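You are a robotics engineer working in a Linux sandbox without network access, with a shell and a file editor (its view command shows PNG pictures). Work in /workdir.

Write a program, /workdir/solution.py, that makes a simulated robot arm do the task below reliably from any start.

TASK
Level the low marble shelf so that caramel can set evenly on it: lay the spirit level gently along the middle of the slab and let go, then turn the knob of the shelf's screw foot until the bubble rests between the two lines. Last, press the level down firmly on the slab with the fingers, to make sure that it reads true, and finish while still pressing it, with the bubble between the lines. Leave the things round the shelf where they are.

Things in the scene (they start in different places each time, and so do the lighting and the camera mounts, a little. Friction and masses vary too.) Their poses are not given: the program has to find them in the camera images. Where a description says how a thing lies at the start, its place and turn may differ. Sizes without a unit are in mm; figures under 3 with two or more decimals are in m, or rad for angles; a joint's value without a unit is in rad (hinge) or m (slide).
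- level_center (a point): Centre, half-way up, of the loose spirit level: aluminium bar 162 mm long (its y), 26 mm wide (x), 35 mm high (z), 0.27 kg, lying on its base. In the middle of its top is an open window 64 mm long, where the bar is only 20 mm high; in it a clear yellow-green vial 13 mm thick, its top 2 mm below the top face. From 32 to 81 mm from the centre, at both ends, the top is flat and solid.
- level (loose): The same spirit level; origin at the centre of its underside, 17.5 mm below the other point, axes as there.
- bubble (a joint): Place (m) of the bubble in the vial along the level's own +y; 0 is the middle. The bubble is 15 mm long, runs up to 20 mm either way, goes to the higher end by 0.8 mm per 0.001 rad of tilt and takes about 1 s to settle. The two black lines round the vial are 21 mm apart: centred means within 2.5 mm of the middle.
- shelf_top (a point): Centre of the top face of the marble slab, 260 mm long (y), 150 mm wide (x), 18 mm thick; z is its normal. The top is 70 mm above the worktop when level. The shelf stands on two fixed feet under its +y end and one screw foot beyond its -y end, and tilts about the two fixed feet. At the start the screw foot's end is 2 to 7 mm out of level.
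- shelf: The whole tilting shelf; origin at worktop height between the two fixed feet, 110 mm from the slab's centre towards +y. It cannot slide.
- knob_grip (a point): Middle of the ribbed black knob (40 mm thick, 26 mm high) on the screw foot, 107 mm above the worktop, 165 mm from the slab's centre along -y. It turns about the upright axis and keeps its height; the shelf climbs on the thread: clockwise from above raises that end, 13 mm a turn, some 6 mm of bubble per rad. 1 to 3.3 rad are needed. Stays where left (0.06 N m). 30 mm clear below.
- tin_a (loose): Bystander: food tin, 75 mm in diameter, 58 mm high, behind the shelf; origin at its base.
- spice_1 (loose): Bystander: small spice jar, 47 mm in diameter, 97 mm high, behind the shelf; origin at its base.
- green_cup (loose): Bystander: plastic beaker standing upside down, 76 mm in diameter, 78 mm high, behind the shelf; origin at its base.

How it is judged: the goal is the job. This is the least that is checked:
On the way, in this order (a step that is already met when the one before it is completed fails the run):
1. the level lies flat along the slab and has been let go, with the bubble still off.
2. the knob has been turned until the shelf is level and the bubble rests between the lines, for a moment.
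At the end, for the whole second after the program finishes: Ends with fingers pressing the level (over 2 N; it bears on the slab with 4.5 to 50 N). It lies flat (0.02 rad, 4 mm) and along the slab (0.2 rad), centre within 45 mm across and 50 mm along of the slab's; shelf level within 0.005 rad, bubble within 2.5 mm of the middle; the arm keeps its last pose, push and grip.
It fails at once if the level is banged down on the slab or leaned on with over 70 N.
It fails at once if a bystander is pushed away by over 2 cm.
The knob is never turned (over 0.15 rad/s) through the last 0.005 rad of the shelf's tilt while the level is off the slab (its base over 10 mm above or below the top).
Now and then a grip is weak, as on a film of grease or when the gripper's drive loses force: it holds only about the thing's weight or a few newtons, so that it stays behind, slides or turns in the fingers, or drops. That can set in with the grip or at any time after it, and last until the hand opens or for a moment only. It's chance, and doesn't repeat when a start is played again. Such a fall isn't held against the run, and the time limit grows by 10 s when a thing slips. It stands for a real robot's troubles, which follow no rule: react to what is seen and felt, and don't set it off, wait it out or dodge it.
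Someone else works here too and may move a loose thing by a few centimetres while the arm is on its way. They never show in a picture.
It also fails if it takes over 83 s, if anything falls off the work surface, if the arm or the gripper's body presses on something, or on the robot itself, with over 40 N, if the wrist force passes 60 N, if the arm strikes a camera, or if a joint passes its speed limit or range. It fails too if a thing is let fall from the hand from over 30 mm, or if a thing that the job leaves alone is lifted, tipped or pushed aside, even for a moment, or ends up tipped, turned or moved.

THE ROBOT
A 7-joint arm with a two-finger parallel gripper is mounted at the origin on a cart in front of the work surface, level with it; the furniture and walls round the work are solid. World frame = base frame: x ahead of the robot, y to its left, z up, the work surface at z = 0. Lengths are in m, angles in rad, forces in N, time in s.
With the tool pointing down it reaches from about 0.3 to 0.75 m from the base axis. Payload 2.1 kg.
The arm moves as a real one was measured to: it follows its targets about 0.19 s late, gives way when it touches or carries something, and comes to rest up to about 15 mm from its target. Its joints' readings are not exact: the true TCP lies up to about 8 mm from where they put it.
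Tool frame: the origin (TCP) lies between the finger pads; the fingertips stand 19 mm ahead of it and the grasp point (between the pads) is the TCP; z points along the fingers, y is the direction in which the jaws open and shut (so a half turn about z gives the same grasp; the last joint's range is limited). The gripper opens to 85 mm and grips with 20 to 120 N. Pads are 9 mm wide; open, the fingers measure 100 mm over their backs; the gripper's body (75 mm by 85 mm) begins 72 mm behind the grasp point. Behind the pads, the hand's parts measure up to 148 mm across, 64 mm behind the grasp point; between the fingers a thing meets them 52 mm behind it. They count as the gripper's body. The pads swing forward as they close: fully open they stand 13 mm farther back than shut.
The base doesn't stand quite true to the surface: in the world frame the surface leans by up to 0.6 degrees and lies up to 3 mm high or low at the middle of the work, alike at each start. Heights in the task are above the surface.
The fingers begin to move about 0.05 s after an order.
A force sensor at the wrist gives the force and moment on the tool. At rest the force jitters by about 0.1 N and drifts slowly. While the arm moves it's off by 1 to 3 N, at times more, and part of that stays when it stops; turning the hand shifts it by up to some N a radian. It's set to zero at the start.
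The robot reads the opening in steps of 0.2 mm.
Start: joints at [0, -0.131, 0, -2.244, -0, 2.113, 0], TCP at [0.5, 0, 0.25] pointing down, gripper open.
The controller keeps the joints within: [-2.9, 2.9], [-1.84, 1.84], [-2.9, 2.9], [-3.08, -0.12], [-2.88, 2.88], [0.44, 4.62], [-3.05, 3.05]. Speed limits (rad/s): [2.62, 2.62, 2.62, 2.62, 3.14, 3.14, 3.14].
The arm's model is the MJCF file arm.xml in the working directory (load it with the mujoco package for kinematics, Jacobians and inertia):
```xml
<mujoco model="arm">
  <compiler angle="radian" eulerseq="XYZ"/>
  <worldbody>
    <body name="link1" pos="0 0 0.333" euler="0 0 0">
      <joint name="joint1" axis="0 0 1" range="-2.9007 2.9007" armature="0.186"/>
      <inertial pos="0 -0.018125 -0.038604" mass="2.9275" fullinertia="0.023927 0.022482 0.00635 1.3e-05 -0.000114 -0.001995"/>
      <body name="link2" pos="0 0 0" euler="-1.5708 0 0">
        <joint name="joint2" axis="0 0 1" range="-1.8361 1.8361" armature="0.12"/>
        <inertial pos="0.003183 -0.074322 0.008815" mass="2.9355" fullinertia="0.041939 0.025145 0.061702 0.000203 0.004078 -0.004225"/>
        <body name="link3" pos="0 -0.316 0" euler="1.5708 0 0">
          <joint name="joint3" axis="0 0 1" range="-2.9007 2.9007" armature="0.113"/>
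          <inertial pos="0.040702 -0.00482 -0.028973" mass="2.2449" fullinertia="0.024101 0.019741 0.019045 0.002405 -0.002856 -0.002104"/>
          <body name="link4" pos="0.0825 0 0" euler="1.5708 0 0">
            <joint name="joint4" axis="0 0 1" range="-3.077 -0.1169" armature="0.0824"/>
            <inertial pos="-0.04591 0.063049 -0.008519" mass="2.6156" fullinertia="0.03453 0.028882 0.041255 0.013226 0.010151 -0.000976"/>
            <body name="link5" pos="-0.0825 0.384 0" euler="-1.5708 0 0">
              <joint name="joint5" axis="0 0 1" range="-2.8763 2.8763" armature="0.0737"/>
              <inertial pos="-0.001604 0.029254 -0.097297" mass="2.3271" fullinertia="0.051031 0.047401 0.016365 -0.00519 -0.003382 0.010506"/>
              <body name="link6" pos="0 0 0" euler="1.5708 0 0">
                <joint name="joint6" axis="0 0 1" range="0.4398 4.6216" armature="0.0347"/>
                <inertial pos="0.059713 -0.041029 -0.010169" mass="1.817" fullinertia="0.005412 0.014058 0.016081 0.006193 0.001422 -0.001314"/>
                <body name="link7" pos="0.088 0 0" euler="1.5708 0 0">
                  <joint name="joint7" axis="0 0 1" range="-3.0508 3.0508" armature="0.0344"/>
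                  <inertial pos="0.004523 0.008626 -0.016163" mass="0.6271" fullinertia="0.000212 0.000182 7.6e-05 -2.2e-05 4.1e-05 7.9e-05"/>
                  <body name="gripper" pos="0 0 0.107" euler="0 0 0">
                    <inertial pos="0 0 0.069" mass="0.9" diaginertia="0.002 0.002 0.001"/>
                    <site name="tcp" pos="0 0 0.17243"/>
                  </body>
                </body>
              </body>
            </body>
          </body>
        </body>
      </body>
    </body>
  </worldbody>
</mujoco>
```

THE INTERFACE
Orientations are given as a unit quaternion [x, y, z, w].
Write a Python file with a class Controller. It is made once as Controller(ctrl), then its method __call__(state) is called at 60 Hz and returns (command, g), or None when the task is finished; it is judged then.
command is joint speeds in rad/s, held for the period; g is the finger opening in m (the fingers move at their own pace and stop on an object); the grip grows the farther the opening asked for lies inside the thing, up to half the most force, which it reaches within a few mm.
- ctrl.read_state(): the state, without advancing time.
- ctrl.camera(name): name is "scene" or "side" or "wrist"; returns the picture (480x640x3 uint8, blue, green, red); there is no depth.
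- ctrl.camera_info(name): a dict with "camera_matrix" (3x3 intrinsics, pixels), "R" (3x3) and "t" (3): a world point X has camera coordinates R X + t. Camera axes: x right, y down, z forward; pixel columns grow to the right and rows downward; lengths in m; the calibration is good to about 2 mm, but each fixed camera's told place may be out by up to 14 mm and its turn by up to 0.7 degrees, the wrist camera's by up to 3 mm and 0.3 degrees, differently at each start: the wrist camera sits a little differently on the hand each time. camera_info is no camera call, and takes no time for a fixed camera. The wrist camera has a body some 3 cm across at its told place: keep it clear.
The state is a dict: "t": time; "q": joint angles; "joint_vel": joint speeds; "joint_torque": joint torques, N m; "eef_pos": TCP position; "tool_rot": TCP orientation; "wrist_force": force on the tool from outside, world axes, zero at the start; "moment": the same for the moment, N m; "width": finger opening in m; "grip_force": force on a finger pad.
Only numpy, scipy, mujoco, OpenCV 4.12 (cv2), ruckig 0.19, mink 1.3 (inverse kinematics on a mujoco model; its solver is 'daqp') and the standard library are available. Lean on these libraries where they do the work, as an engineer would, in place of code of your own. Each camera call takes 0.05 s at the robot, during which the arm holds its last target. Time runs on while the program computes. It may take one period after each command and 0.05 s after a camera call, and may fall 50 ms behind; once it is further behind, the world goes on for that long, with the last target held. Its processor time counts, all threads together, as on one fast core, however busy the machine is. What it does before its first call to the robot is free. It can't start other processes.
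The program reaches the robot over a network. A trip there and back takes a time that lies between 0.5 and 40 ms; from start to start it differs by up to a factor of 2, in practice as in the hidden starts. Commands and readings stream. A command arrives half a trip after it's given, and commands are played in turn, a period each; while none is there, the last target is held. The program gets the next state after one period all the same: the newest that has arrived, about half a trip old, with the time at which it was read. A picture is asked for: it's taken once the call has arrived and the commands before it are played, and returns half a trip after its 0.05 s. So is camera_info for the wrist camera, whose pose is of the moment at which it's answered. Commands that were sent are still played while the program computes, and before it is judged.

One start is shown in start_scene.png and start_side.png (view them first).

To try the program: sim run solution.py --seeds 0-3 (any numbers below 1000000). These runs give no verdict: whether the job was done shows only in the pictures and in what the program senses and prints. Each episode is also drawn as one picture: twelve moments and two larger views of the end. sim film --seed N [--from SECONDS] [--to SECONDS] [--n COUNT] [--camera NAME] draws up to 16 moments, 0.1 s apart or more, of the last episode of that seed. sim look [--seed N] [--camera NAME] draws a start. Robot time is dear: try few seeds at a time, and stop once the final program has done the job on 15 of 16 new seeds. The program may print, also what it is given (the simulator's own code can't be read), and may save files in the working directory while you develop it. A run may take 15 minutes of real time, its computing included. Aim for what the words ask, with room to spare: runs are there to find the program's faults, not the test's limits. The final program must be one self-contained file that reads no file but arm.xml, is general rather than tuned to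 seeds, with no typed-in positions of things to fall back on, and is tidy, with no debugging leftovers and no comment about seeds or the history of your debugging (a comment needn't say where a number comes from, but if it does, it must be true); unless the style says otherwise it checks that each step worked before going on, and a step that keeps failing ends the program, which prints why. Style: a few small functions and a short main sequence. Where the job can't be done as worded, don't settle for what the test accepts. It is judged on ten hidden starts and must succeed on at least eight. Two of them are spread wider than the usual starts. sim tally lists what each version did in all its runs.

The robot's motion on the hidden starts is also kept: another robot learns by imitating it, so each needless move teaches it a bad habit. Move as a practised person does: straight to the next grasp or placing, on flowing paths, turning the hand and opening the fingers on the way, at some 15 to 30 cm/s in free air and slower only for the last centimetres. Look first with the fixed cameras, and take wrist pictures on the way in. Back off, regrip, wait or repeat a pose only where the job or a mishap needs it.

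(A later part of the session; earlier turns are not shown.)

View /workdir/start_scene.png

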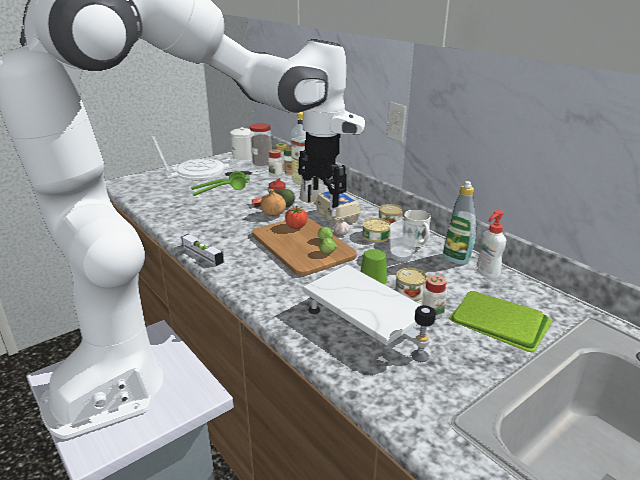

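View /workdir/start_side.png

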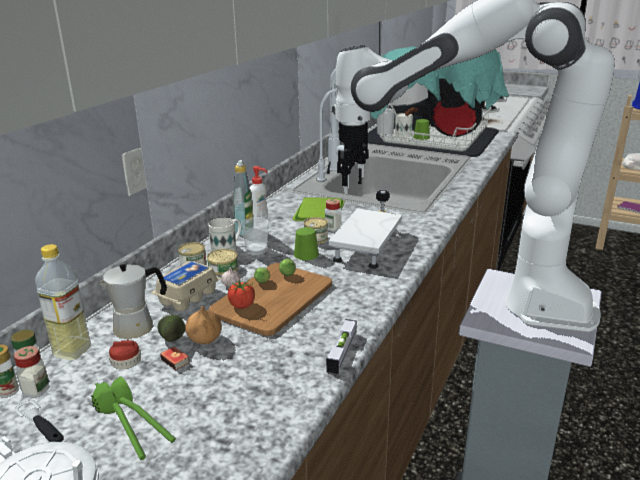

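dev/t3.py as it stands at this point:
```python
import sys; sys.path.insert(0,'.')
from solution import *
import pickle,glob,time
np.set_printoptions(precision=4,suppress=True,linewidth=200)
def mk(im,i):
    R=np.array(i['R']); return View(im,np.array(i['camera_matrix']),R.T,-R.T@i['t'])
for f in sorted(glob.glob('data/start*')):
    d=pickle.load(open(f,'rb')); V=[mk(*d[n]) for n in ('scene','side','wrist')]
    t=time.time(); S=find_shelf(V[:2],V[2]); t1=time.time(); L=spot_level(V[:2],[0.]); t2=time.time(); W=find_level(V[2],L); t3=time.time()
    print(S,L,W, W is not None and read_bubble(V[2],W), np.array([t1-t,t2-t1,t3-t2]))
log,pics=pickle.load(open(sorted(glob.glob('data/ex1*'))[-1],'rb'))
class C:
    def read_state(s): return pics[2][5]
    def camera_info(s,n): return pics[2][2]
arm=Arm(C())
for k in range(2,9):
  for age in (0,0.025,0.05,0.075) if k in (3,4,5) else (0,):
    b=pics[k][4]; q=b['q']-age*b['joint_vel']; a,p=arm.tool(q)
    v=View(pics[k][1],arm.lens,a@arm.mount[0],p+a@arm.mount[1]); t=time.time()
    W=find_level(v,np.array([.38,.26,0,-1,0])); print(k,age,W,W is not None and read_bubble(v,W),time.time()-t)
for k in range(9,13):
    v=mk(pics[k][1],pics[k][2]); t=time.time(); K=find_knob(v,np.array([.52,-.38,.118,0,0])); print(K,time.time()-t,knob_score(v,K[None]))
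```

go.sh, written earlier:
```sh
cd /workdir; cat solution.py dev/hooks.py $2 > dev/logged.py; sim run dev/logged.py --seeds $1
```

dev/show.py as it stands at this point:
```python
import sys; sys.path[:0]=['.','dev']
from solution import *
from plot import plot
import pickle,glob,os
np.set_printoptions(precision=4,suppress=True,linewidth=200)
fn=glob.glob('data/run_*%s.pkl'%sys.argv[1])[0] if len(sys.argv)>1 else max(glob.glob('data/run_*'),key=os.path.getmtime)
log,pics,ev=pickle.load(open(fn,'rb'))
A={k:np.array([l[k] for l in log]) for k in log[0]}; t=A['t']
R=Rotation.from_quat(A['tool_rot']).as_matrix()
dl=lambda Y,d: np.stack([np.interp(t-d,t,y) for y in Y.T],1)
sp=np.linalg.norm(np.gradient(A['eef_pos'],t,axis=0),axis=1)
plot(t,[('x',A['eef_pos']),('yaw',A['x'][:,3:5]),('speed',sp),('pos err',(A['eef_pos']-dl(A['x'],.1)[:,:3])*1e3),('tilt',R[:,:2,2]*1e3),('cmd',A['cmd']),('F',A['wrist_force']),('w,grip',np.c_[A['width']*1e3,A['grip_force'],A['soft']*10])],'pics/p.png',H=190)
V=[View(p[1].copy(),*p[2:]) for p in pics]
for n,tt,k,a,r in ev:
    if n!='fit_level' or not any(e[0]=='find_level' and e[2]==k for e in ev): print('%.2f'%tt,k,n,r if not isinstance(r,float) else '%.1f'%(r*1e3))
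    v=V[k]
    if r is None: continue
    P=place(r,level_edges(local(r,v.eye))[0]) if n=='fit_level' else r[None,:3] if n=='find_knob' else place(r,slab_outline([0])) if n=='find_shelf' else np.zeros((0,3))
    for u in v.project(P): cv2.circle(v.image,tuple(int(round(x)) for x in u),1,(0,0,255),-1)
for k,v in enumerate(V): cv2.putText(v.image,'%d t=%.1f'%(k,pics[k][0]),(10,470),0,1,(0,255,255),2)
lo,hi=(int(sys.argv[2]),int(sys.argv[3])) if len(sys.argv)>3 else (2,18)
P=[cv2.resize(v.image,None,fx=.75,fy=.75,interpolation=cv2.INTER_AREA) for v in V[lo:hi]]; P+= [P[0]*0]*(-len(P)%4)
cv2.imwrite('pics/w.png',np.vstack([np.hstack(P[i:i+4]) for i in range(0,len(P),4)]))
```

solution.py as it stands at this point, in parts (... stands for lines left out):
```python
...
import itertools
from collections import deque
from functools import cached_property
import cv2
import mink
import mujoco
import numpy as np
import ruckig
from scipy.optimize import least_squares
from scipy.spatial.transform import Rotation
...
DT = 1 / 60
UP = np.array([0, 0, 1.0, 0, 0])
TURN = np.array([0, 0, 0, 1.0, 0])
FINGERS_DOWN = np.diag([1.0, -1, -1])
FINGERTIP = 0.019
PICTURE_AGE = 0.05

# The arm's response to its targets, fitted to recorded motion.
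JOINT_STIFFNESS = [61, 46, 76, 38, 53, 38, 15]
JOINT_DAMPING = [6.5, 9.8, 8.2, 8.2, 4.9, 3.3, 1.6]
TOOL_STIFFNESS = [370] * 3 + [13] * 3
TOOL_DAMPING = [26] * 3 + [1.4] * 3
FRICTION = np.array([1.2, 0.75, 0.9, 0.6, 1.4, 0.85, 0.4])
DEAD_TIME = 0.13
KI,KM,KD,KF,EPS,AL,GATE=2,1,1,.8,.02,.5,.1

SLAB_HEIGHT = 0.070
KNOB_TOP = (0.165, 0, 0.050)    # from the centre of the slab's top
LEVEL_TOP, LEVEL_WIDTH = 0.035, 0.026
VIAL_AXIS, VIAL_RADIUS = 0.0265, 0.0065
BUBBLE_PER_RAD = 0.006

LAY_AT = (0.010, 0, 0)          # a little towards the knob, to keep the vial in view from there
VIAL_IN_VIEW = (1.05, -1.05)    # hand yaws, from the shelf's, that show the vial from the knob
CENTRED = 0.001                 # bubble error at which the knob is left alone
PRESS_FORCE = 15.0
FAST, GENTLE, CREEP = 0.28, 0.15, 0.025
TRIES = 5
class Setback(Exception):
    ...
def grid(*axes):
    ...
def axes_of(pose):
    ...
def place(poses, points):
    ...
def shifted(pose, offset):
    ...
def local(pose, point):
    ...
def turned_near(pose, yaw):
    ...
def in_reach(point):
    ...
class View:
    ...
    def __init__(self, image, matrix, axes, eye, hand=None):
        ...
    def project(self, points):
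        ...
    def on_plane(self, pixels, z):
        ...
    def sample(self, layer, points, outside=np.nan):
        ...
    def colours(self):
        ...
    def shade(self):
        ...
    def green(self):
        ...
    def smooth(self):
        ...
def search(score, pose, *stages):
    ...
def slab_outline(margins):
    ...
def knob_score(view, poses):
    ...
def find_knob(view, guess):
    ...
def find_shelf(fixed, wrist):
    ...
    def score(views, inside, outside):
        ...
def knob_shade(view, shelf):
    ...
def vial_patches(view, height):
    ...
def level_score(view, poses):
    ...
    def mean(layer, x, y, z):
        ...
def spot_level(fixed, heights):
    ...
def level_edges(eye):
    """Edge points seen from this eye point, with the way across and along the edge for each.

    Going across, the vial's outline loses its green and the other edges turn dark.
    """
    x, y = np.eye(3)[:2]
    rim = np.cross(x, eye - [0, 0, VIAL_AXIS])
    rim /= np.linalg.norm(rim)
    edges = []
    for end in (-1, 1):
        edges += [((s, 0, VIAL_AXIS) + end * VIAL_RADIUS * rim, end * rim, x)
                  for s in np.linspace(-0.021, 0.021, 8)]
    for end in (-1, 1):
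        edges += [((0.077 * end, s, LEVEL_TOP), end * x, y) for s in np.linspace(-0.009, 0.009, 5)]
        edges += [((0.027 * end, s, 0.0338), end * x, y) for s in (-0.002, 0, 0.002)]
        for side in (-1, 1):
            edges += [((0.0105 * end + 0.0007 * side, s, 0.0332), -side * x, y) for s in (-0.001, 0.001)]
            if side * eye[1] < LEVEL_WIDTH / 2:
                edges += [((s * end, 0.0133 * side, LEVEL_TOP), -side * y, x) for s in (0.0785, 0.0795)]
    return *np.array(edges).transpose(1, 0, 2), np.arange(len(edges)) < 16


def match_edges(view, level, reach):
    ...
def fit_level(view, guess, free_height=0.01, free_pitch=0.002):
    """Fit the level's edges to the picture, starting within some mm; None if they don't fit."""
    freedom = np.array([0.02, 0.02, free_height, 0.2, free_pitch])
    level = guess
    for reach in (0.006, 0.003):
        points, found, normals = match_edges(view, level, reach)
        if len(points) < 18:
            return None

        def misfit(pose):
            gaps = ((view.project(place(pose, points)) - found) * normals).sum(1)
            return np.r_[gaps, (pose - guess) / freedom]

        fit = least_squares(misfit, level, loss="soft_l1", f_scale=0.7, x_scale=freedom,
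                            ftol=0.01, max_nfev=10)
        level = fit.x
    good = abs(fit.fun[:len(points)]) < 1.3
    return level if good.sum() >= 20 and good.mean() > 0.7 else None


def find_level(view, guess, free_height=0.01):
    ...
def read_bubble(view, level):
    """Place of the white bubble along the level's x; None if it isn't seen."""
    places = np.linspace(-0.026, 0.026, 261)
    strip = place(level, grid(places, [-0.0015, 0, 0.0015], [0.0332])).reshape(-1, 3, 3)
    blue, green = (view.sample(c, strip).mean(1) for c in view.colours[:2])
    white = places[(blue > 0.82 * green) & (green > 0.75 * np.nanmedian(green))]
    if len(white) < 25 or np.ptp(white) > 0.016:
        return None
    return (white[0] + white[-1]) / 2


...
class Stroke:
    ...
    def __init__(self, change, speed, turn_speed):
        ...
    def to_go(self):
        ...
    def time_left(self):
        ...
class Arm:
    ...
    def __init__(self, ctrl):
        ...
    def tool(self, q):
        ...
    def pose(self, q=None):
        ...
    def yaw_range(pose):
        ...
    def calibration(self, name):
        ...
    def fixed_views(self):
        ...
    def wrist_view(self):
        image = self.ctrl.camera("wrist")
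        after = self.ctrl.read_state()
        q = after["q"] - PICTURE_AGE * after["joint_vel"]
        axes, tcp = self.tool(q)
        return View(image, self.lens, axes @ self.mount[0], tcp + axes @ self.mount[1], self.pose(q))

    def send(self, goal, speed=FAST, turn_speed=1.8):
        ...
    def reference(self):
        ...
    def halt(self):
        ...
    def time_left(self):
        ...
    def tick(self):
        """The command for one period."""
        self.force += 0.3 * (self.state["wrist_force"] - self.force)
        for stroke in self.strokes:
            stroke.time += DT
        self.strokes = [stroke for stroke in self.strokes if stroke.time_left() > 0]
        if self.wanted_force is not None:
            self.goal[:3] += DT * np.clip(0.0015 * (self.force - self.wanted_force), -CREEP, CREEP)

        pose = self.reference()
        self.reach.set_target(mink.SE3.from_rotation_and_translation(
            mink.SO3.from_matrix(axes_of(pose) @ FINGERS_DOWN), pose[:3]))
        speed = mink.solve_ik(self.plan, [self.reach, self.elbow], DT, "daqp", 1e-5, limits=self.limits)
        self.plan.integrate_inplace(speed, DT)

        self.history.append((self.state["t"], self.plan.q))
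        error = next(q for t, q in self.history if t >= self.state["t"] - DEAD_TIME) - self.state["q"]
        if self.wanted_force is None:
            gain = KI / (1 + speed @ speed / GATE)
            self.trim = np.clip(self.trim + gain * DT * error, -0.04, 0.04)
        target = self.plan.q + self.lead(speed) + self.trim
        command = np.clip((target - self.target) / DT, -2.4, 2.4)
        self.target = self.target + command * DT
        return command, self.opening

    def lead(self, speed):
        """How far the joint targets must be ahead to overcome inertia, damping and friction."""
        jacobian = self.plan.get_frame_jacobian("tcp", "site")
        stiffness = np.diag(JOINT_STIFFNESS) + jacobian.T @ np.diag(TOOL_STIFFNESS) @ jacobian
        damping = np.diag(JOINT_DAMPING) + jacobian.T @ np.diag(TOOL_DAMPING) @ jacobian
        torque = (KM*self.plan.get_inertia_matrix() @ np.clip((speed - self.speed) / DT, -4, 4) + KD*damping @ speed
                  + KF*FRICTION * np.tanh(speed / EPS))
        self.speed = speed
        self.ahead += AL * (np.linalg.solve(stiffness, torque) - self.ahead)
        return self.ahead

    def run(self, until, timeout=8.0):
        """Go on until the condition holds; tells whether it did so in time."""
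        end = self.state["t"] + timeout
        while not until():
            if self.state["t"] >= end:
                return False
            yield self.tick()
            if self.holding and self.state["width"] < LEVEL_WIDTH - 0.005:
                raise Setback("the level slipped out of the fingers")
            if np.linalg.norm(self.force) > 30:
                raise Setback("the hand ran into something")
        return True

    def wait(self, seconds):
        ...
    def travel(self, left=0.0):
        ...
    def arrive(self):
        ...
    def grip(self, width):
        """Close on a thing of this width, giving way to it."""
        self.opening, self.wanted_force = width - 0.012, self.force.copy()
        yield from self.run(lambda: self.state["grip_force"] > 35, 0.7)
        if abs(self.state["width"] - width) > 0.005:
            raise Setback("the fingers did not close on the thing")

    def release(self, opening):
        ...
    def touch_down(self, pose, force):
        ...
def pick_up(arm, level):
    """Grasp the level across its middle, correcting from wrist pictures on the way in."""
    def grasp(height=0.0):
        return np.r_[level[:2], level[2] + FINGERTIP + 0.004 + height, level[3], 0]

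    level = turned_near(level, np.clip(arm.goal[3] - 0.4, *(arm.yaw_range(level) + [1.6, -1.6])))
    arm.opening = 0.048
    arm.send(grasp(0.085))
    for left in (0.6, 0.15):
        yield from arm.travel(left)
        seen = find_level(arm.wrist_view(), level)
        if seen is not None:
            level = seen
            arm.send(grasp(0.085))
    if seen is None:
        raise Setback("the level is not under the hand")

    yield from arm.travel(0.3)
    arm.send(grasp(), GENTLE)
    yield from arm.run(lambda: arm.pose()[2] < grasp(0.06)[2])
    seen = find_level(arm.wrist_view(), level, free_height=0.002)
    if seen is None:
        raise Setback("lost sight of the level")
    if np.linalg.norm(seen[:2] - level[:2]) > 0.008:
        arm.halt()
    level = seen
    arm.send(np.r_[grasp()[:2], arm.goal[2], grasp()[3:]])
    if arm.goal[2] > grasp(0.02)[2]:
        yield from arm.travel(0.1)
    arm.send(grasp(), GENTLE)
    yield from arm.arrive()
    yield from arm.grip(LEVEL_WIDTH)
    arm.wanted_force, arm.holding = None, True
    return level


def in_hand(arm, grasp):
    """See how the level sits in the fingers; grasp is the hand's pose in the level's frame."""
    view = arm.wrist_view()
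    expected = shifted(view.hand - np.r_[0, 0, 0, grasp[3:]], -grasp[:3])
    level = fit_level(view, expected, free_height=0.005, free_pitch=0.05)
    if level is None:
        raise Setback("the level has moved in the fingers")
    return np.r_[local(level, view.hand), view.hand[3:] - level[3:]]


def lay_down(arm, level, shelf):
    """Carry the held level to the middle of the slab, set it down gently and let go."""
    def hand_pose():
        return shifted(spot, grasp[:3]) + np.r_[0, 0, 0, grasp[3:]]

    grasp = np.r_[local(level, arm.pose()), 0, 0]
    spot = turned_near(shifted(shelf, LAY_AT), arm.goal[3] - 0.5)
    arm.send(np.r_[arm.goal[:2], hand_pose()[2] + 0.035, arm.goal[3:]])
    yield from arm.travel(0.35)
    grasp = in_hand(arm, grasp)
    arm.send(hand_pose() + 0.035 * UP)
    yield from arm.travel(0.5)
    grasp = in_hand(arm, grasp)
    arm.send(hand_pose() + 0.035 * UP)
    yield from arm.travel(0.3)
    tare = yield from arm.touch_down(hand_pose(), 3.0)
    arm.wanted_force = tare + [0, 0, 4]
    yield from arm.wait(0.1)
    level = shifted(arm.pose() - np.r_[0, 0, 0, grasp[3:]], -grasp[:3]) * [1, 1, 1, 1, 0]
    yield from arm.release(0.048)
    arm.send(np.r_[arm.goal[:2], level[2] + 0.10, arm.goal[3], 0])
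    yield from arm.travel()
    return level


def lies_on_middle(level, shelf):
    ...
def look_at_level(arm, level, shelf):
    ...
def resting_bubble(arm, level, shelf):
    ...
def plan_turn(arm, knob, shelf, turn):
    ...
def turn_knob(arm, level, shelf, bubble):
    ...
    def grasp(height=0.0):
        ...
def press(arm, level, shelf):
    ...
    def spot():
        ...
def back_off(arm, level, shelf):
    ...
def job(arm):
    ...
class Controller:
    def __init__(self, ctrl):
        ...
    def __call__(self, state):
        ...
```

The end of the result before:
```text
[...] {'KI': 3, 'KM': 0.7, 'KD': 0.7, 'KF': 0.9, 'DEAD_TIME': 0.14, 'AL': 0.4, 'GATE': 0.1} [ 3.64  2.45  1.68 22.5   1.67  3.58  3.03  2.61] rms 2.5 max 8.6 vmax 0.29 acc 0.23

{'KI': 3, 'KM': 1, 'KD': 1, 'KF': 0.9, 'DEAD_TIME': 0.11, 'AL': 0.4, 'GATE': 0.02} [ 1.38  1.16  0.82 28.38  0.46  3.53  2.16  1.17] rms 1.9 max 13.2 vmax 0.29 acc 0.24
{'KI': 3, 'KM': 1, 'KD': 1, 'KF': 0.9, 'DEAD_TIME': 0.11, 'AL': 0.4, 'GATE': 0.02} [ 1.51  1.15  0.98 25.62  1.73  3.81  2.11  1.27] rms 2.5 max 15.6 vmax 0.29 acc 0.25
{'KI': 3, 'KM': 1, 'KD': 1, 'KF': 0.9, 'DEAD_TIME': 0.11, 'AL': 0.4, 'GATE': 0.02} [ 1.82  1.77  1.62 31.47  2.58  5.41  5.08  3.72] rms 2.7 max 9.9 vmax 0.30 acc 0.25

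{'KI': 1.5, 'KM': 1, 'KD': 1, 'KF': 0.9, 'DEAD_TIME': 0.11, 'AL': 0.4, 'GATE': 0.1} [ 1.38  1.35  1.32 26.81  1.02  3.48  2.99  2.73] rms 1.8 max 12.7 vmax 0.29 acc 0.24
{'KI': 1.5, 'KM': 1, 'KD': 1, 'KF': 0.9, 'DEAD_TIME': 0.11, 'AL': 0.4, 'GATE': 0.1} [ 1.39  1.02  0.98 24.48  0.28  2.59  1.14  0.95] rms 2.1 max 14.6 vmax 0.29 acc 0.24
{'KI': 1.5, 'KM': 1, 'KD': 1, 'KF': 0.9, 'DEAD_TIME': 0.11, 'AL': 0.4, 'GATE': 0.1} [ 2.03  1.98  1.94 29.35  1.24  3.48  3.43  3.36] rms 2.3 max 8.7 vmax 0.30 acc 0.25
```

```bash
cd /workdir; python - <<'E'
s=open('solution.py').read()
def R(a,b,n=1):
    global s
    assert a in s,a
    s=s.replace(a,b)
R("KI,KM,KD,KF,EPS,AL,GATE=2,1,1,.8,.02,.5,.1\n","")
R("DEAD_TIME = 0.13","DEAD_TIME = 0.11")
R("gain = KI / (1 + speed @ speed / GATE)","gain = 3.0 / (1 + 10 * speed @ speed)")
R("KM*",""); R("KD*",""); R("KF*FRICTION * np.tanh(speed / EPS)","0.8 * FRICTION * np.tanh(speed / 0.02)"); R("+= AL *","+= 0.5 *")
R("""-0.04, 0.04)
""","""-0.04, 0.04)
        else:
            speed = np.zeros(7)
""")
R('''image = self.ctrl.camera("wrist")''','''image = self.ctrl.camera("wrist")[:395]     # the hand fills the rows below''')
R("(green > 0.75 * np.nanmedian(green))","(green > 0.45 * np.nanmedian(green))")
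R("self.state[\"width\"] < LEVEL_WIDTH - 0.005","self.state[\"width\"] < 0.018")
R("""abs(self.state["width"] - width) > 0.005""","""abs(self.state["width"] - width) > 0.007""")
R("""    return np.r_[local(level, view.hand), view.hand[3:] - level[3:]]""","""    if abs(level[4] - expected[4]) < 0.04:
        level = fit_level(view, expected, free_height=0.005)
        if level is None: raise Setback("x")
    return np.r_[local(level, view.hand), view.hand[3:] - level[3:]]""")
R("yield from arm.travel(0.35)","yield from arm.travel(0.45)")
R("""    yield from arm.travel(0.3)
    tare""","""    yield from arm.travel(0.4)
    tare""")
R("""    yield from arm.travel(0.3)
    arm.send(grasp(), GENTLE)""","""    arm.send(grasp(), GENTLE)""")
R("for left in (0.6, 0.15)","for left in (0.65, 0.2)")
open('solution.py','w').write(s)
E
cat > dev/x1.py <<'E'
_tkn=turn_knob
def turn_knob(arm, level, shelf, bubble):
    for i in range(8):
        yield from arm.wait(0.2); level,bubble=look_at_level(arm,level,shelf)
    yield from _tkn(arm,level,shelf,bubble)
E
sed -i 's/^for k,v in enumerate(V): cv2.putText(v.image,\(.*\)(10,470)/for k,v in enumerate(V): cv2.putText(v.image,\1(10,385)/' dev/show.py
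sh dev/go.sh 3 dev/x1.py; python dev/show.py "" 2>/dev/null >/dev/null; sed -i "s/if len(sys.argv)>1 else/if len(sys.argv)>1 and sys.argv[1]!='-' else/" dev/show.py; python dev/show.py - 12 32
```

View /workdir/pics/w.png

View /workdir/pics/p.png

```text
seed 3: ran (6.82 s, 0.07 s of it while the program computed)
  peaks (forces smoothed over 0.04 s; joint_speed as a share of its limit): {'wrist_N': 6.41, 'joint_speed': 0.46}; upsets: ['level was moved 25 mm at 0.8 s']
  printed:
    setback at 5.5 s: the level has moved in the fingers
    run_19248616873
seed 3 drawn, picture: /workdir/pics/film_15_3.png
1 run
0.00 2 find_shelf [ 0.5118 -0.2064  0.07   -1.5216 -0.    ]
0.00 2 spot_level [0.3797 0.2512 0.     2.1553 0.    ]
1.21 3 find_level [ 0.3738  0.2873 -0.0061 -0.9309 -0.0001]
1.71 4 find_level [ 0.3759  0.2919 -0.001  -0.9382 -0.0001]
2.21 5 find_level [ 0.3768  0.2918  0.0004 -0.9364 -0.0001]
3.51 6 fit_level [ 0.3756  0.2949  0.0266 -0.9353  0.0482]
5.46 7 fit_level None
Traceback (most recent call last):
  File "/workdir/dev/show.py", line 22, in <module>
    P=[cv2.resize(v.image,None,fx=.75,fy=.75,interpolation=cv2.INTER_AREA) for v in V[lo:hi]]; P+= [P[0]*0]*(-len(P)%4)
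                                                                                                    ~^^^
IndexError: list index out of range
```

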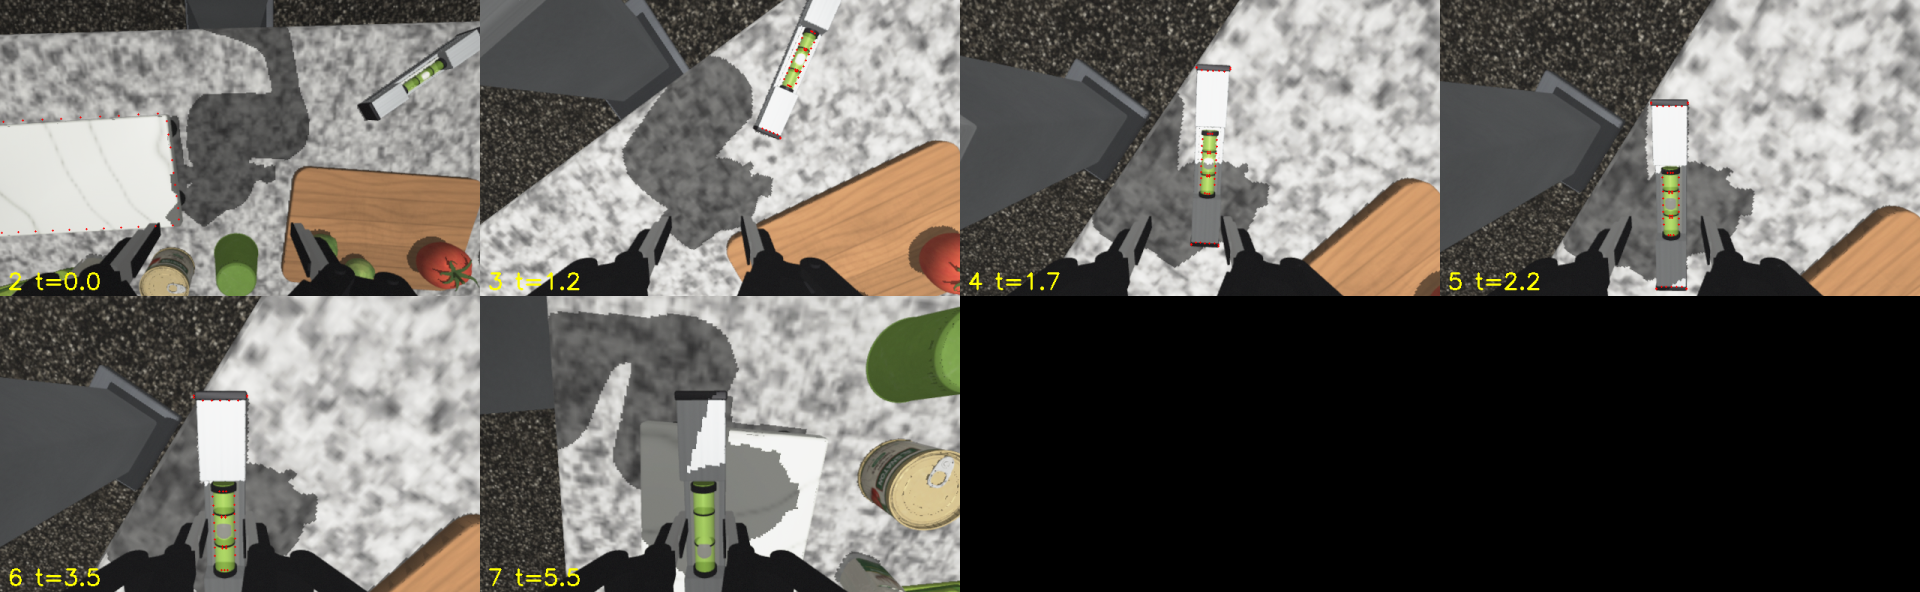

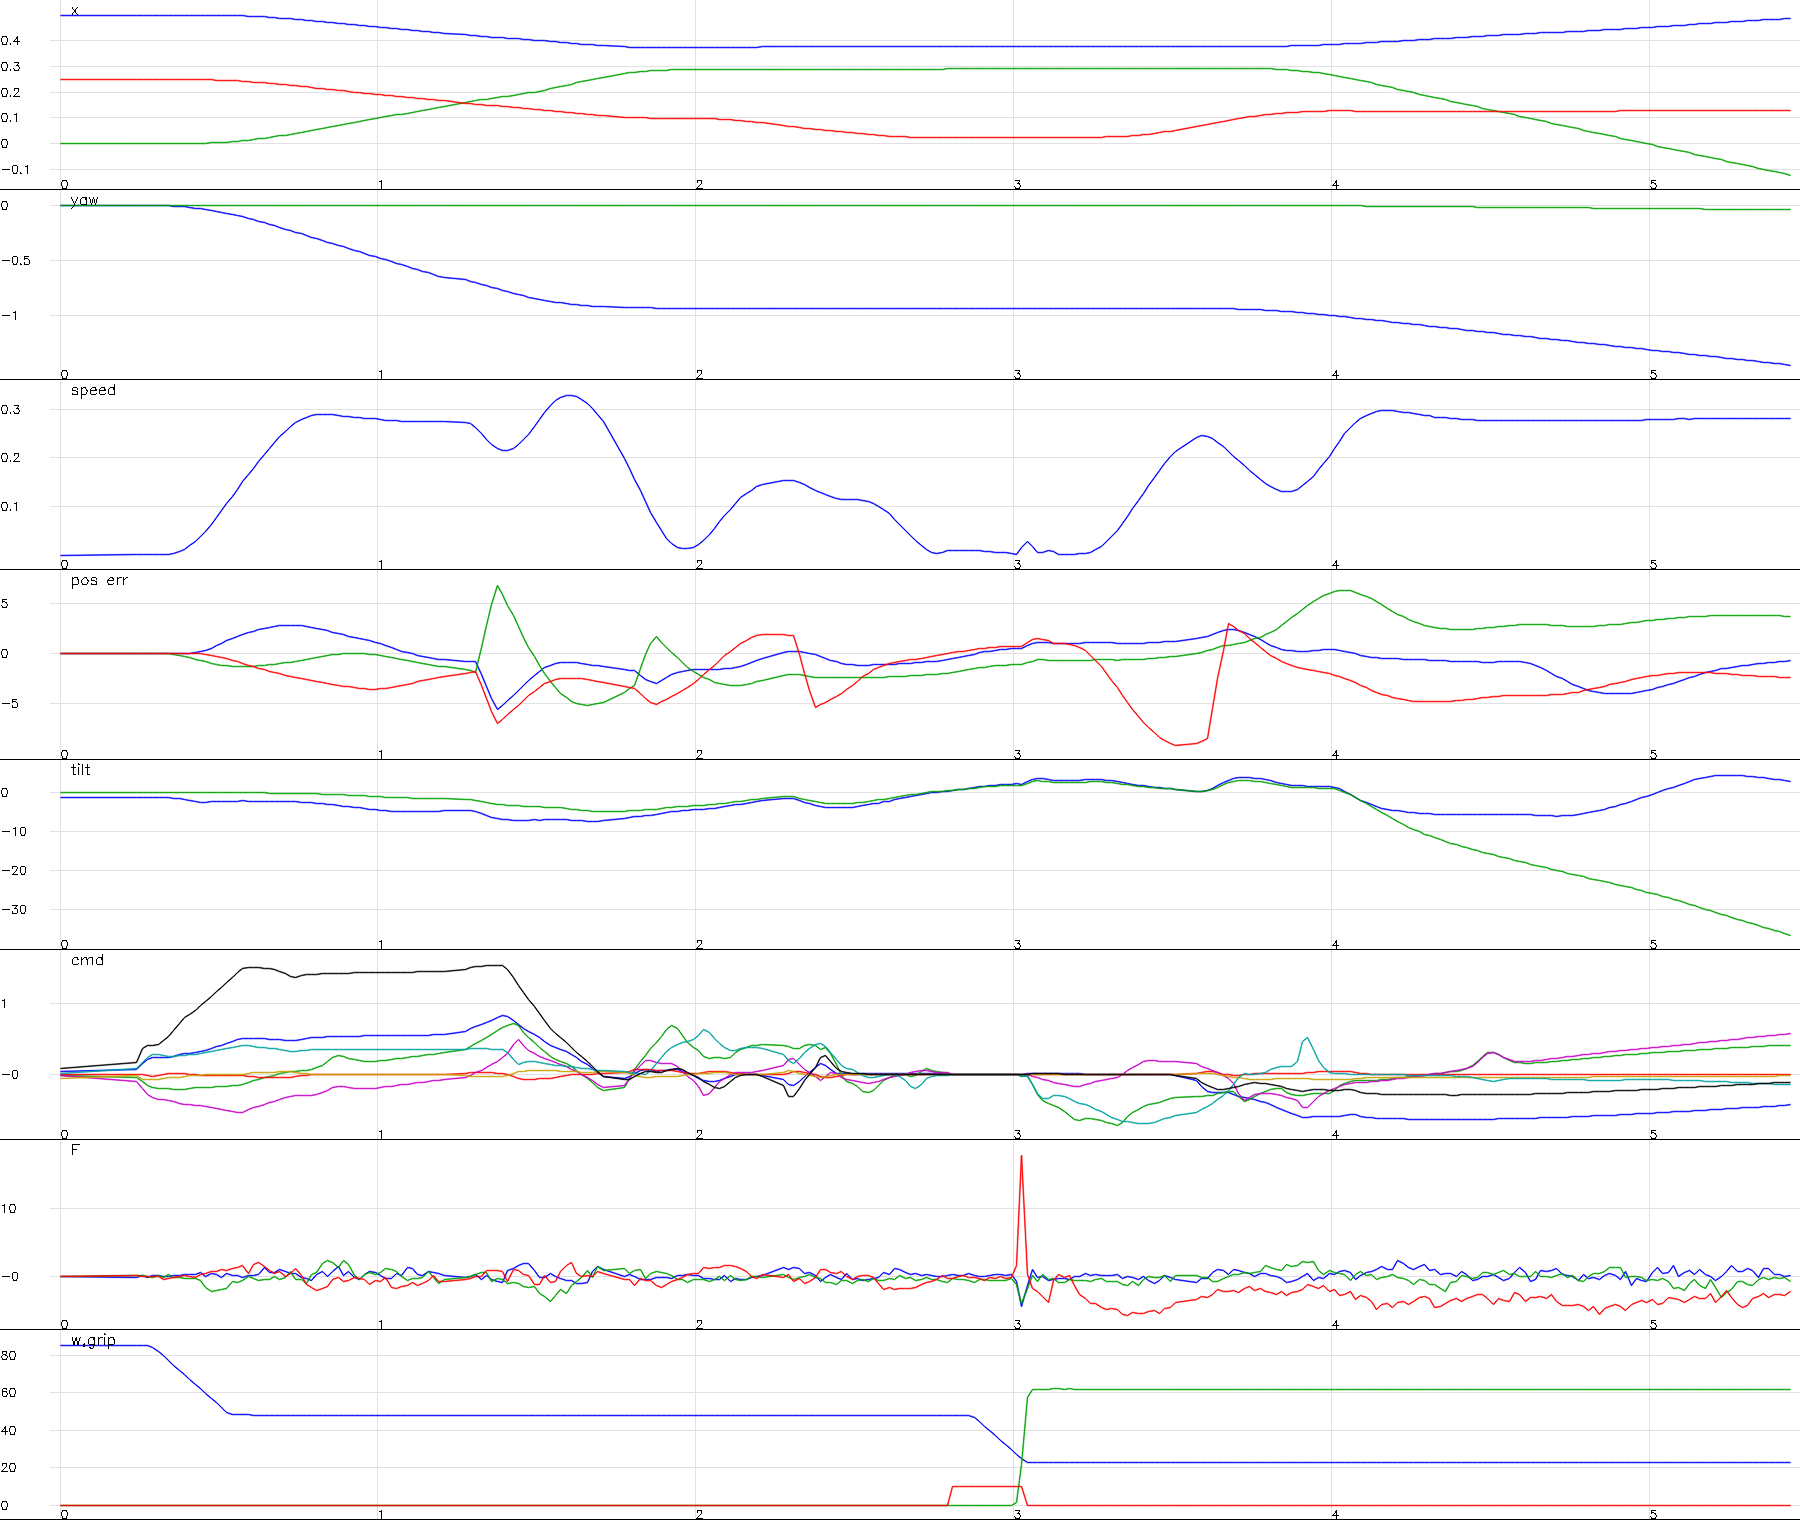

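```bash
cd /workdir; cat > dev/t5.py <<'E'
import sys; sys.path[:0]=['.','dev']
from solution import *
import pickle,glob
np.set_printoptions(precision=4,suppress=True,linewidth=220)
ims=[]
for fn,ks in (('data/run_19248616873.pkl',(4,5,6,7)),('data/run_18943105535.pkl',(5,6,7,8))):
  log,pics,ev=pickle.load(open(fn,'rb'))
  for k in ks:
    v=View(pics[k][1][:395],*pics[k][2:]); r=[e[4] for e in ev if e[2]==k and e[0]=='find_level']
    g=r[0] if r else shifted(v.hand,(0,0,-0.023))
    W=fit_level(v,g,0.01,0.002); W2=fit_level(v,g,0.01,0.1)
    print(k,None if W is None else local(W,v.hand), None if W2 is None else (local(W2,v.hand),W2[4]-v.hand[4]))
    if W is None: W=g
    p,f,n=match_edges(v,W,0.003); r=((v.project(place(W,p))-f)*n).sum(1)
    c=v.project(W[:3]).astype(int); o=np.array([c[0]-55,max(0,c[1]-215)]); im=cv2.resize(v.image[o[1]:o[1]+300,o[0]:o[0]+110],None,fx=4,fy=4,interpolation=cv2.INTER_CUBIC); im=cv2.copyMakeBorder(im,0,1200-len(im),0,0,0)
    for a,b in zip(v.project(place(W,p)),f):
        cv2.circle(im,tuple(((a-o)*4+2).astype(int)),2,(0,0,255),-1); cv2.circle(im,tuple(((b-o)*4+2).astype(int)),2,(255,0,0),-1)
    ims.append(im)
cv2.imwrite('pics/w.png',np.hstack([ims[i] for i in (1,2,3,6)]))
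E
python dev/t5.py
```

View /workdir/pics/w.png

```text
4 [ 0.029  -0.0162  0.1086] (array([ 0.0291, -0.0162,  0.1086]), np.float64(-0.002055302111341941))
5 [ 0.0013 -0.0025  0.0798] (array([ 0.0013, -0.0026,  0.0796]), np.float64(0.0019037107655710751))
6 [ 0.0024 -0.0002  0.025 ] (array([ 0.0031, -0.0003,  0.0244]), np.float64(0.04757692145608698))
7 [ 0.0025 -0.0003  0.0245] (array([ 0.0029, -0.0004,  0.0238]), np.float64(0.028574302761904723))
5 [-0.0041 -0.0028  0.0786] (array([-0.0044, -0.0028,  0.0779]), np.float64(0.00908514827776346))
6 [ 0.0047 -0.0003  0.0242] (array([ 0.0062, -0.0004,  0.0232]), np.float64(0.10355907439064575))
7 [ 0.0048 -0.0002  0.0242] (array([ 0.0051, -0.0002,  0.0241]), np.float64(0.025538667217485052))
8 [ 0.004  -0.0042  0.1281] (array([ 0.0026, -0.0042,  0.1268]), np.float64(0.029209168151898203))
```

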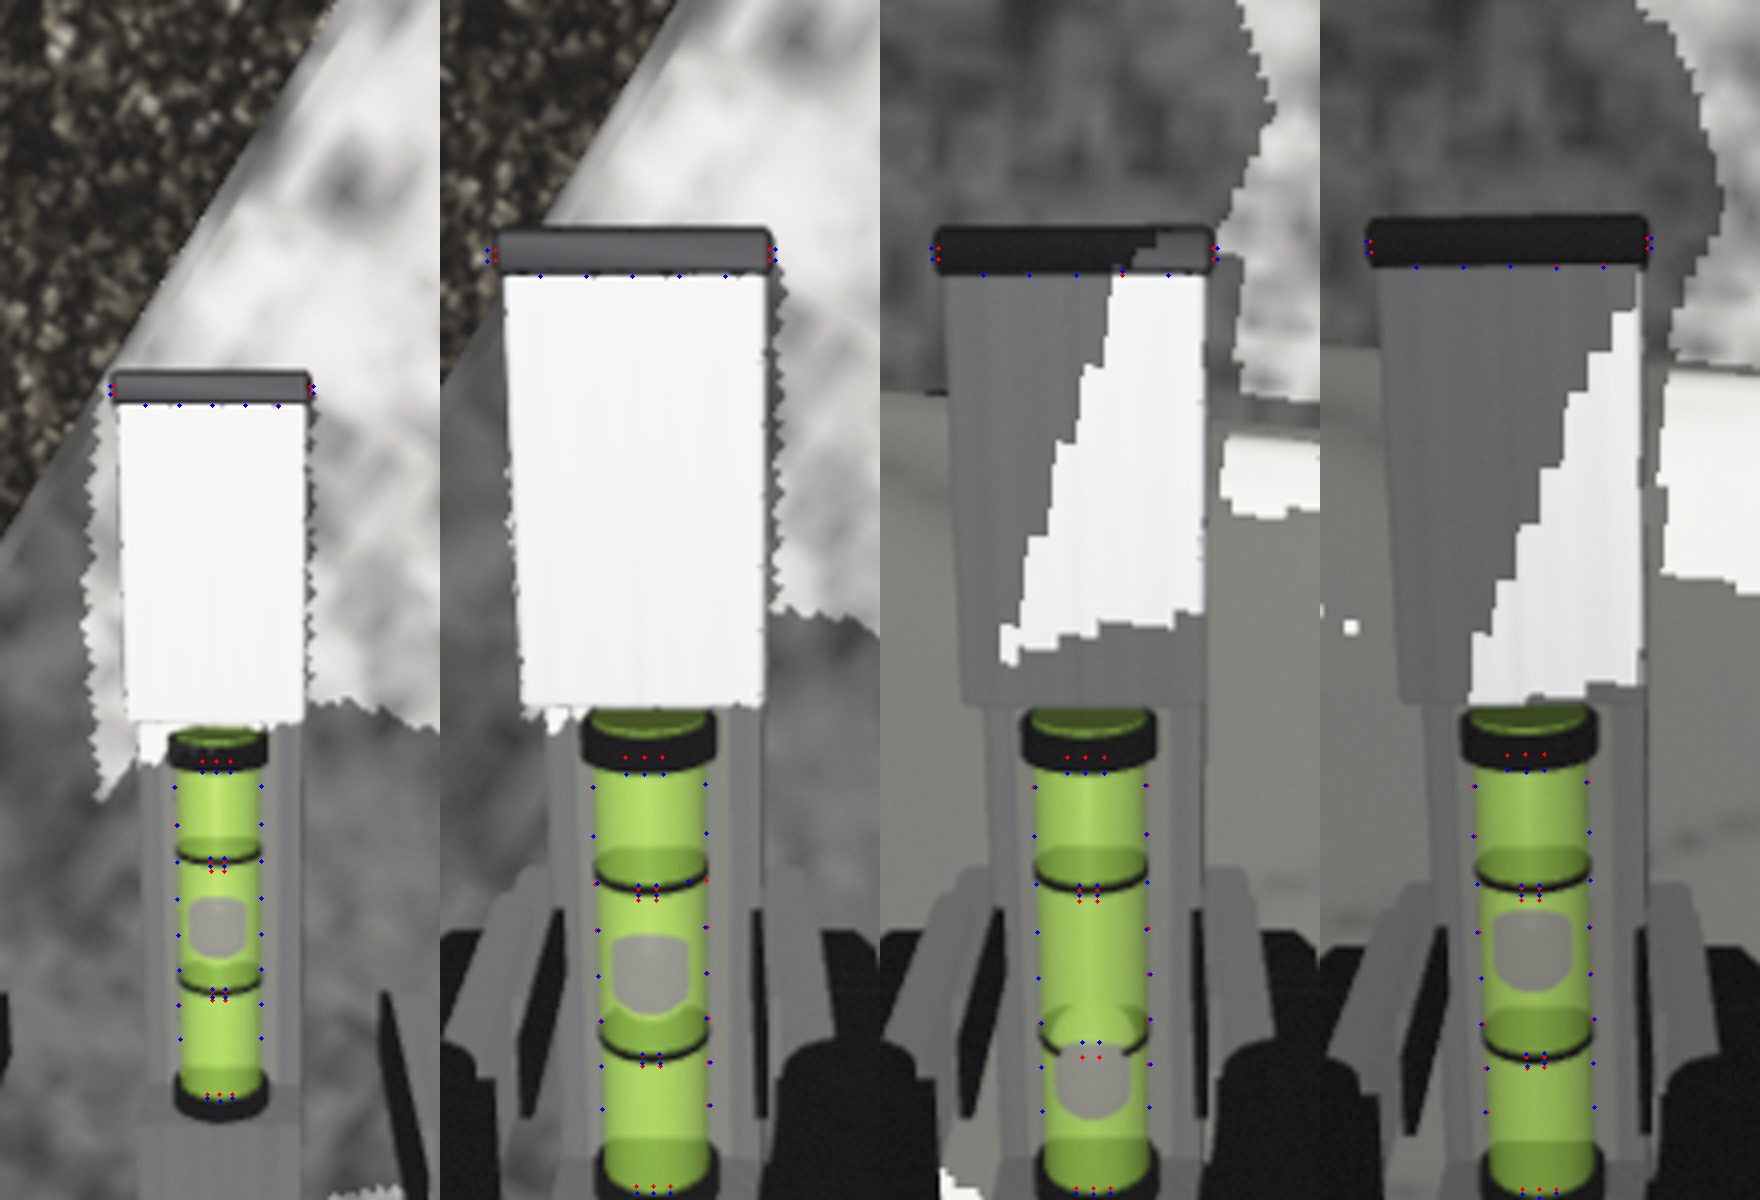

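```bash
cd /workdir; python - <<'E'
s=open('solution.py').read()
def R(a,b,n=1):
    global s
    assert a in s,a
    s=s.replace(a,b)
R("        edges += [((0.027 * end, s, 0.0338), end * x, y) for s in (-0.002, 0, 0.002)]\n","")
R("0.0007 * side","0.0006 * side"); R("0.0133 * side","0.0136 * side"); R("for s in (0.0785, 0.0795)","for s in (0.078, 0.079, 0.080)")
R("len(points) < 18","len(points) < 16"); R("good.sum() >= 20","good.sum() >= 16")
open('solution.py','w').write(s)
E
python dev/t5.py; python dev/t3.py | cut -c60-200 | head -12
```

```text
4 [ 0.0292 -0.0162  0.1088] (array([ 0.031 , -0.0162,  0.1091]), np.float64(-0.0227948216038009))
5 [ 0.0015 -0.0025  0.08  ] (array([ 0.0021, -0.0025,  0.0812]), np.float64(-0.017448128948855692))
6 [ 0.0025 -0.0002  0.0256] (array([ 0.0028, -0.0002,  0.0255]), np.float64(0.035301567559026574))
7 [ 0.0026 -0.0002  0.0261] (array([ 0.003 , -0.0001,  0.027 ]), np.float64(0.05347966200476639))
5 [-0.0039 -0.0028  0.0788] (array([-0.0038, -0.0028,  0.0793]), np.float64(-0.00636314373119692))
6 [ 0.0048 -0.0002  0.0249] (array([ 0.0061, -0.0003,  0.0241]), np.float64(0.10232850595818091))
7 [ 0.0049 -0.0001  0.025 ] (array([ 0.0048, -0.0001,  0.0252]), np.float64(0.01097156108028372))
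8 [ 0.0042 -0.0042  0.1283] (array([ 0.0049, -0.0042,  0.1288]), np.float64(0.004021906540361027))
     1.8565 0.    ] None False [0.1383 0.0844 0.0147]
     1.4139 0.    ] [ 0.3976  0.2723 -0.0117  1.4246  0.    ] None [0.1154 0.1407 0.042 ]
     2.1553 0.    ] [ 0.383   0.2634 -0.0134  2.2066  0.0001] 0.0001999999999999988 [0.1074 0.1141 0.0326]
     2.1672 0.    ] [ 0.4044  0.259  -0.0111  2.1899 -0.    ] None [0.0661 0.0972 0.0294]
     1.4213 0.    ] [ 0.3809  0.3135  0.0085  1.4036 -0.0001] -0.0013000000000000008 [0.0764 0.053  0.0235]
     0.4022 0.    ] None False [0.0603 0.0456 0.0096]
     0.7059 0.    ] [ 0.4011  0.2687 -0.004   0.7424 -0.0002] -0.00010000000000000113 [0.0724 0.0378 0.0186]
     2.7611 0.    ] [ 0.4078  0.314  -0.0095  2.7493  0.    ] 0.0001999999999999988 [0.0684 0.0439 0.0198]
     1.5652 0.    ] [ 0.4816  0.3433 -0.0089  1.5024  0.    ] -1.734723475976807e-18 [0.1073 0.0855 0.0394]
     2.1592 0.    ] [ 0.4169  0.2364 -0.0086  2.1919 -0.    ] 9.99999999999994e-05 [0.1053 0.1021 0.0353]
     2.2623 0.    ] [ 0.3893  0.2336 -0.0136  2.3083 -0.    ] 9.99999999999994e-05 [0.1015 0.0883 0.0349]
     1.1346 0.    ] None False [0.111  0.0958 0.0153]
```

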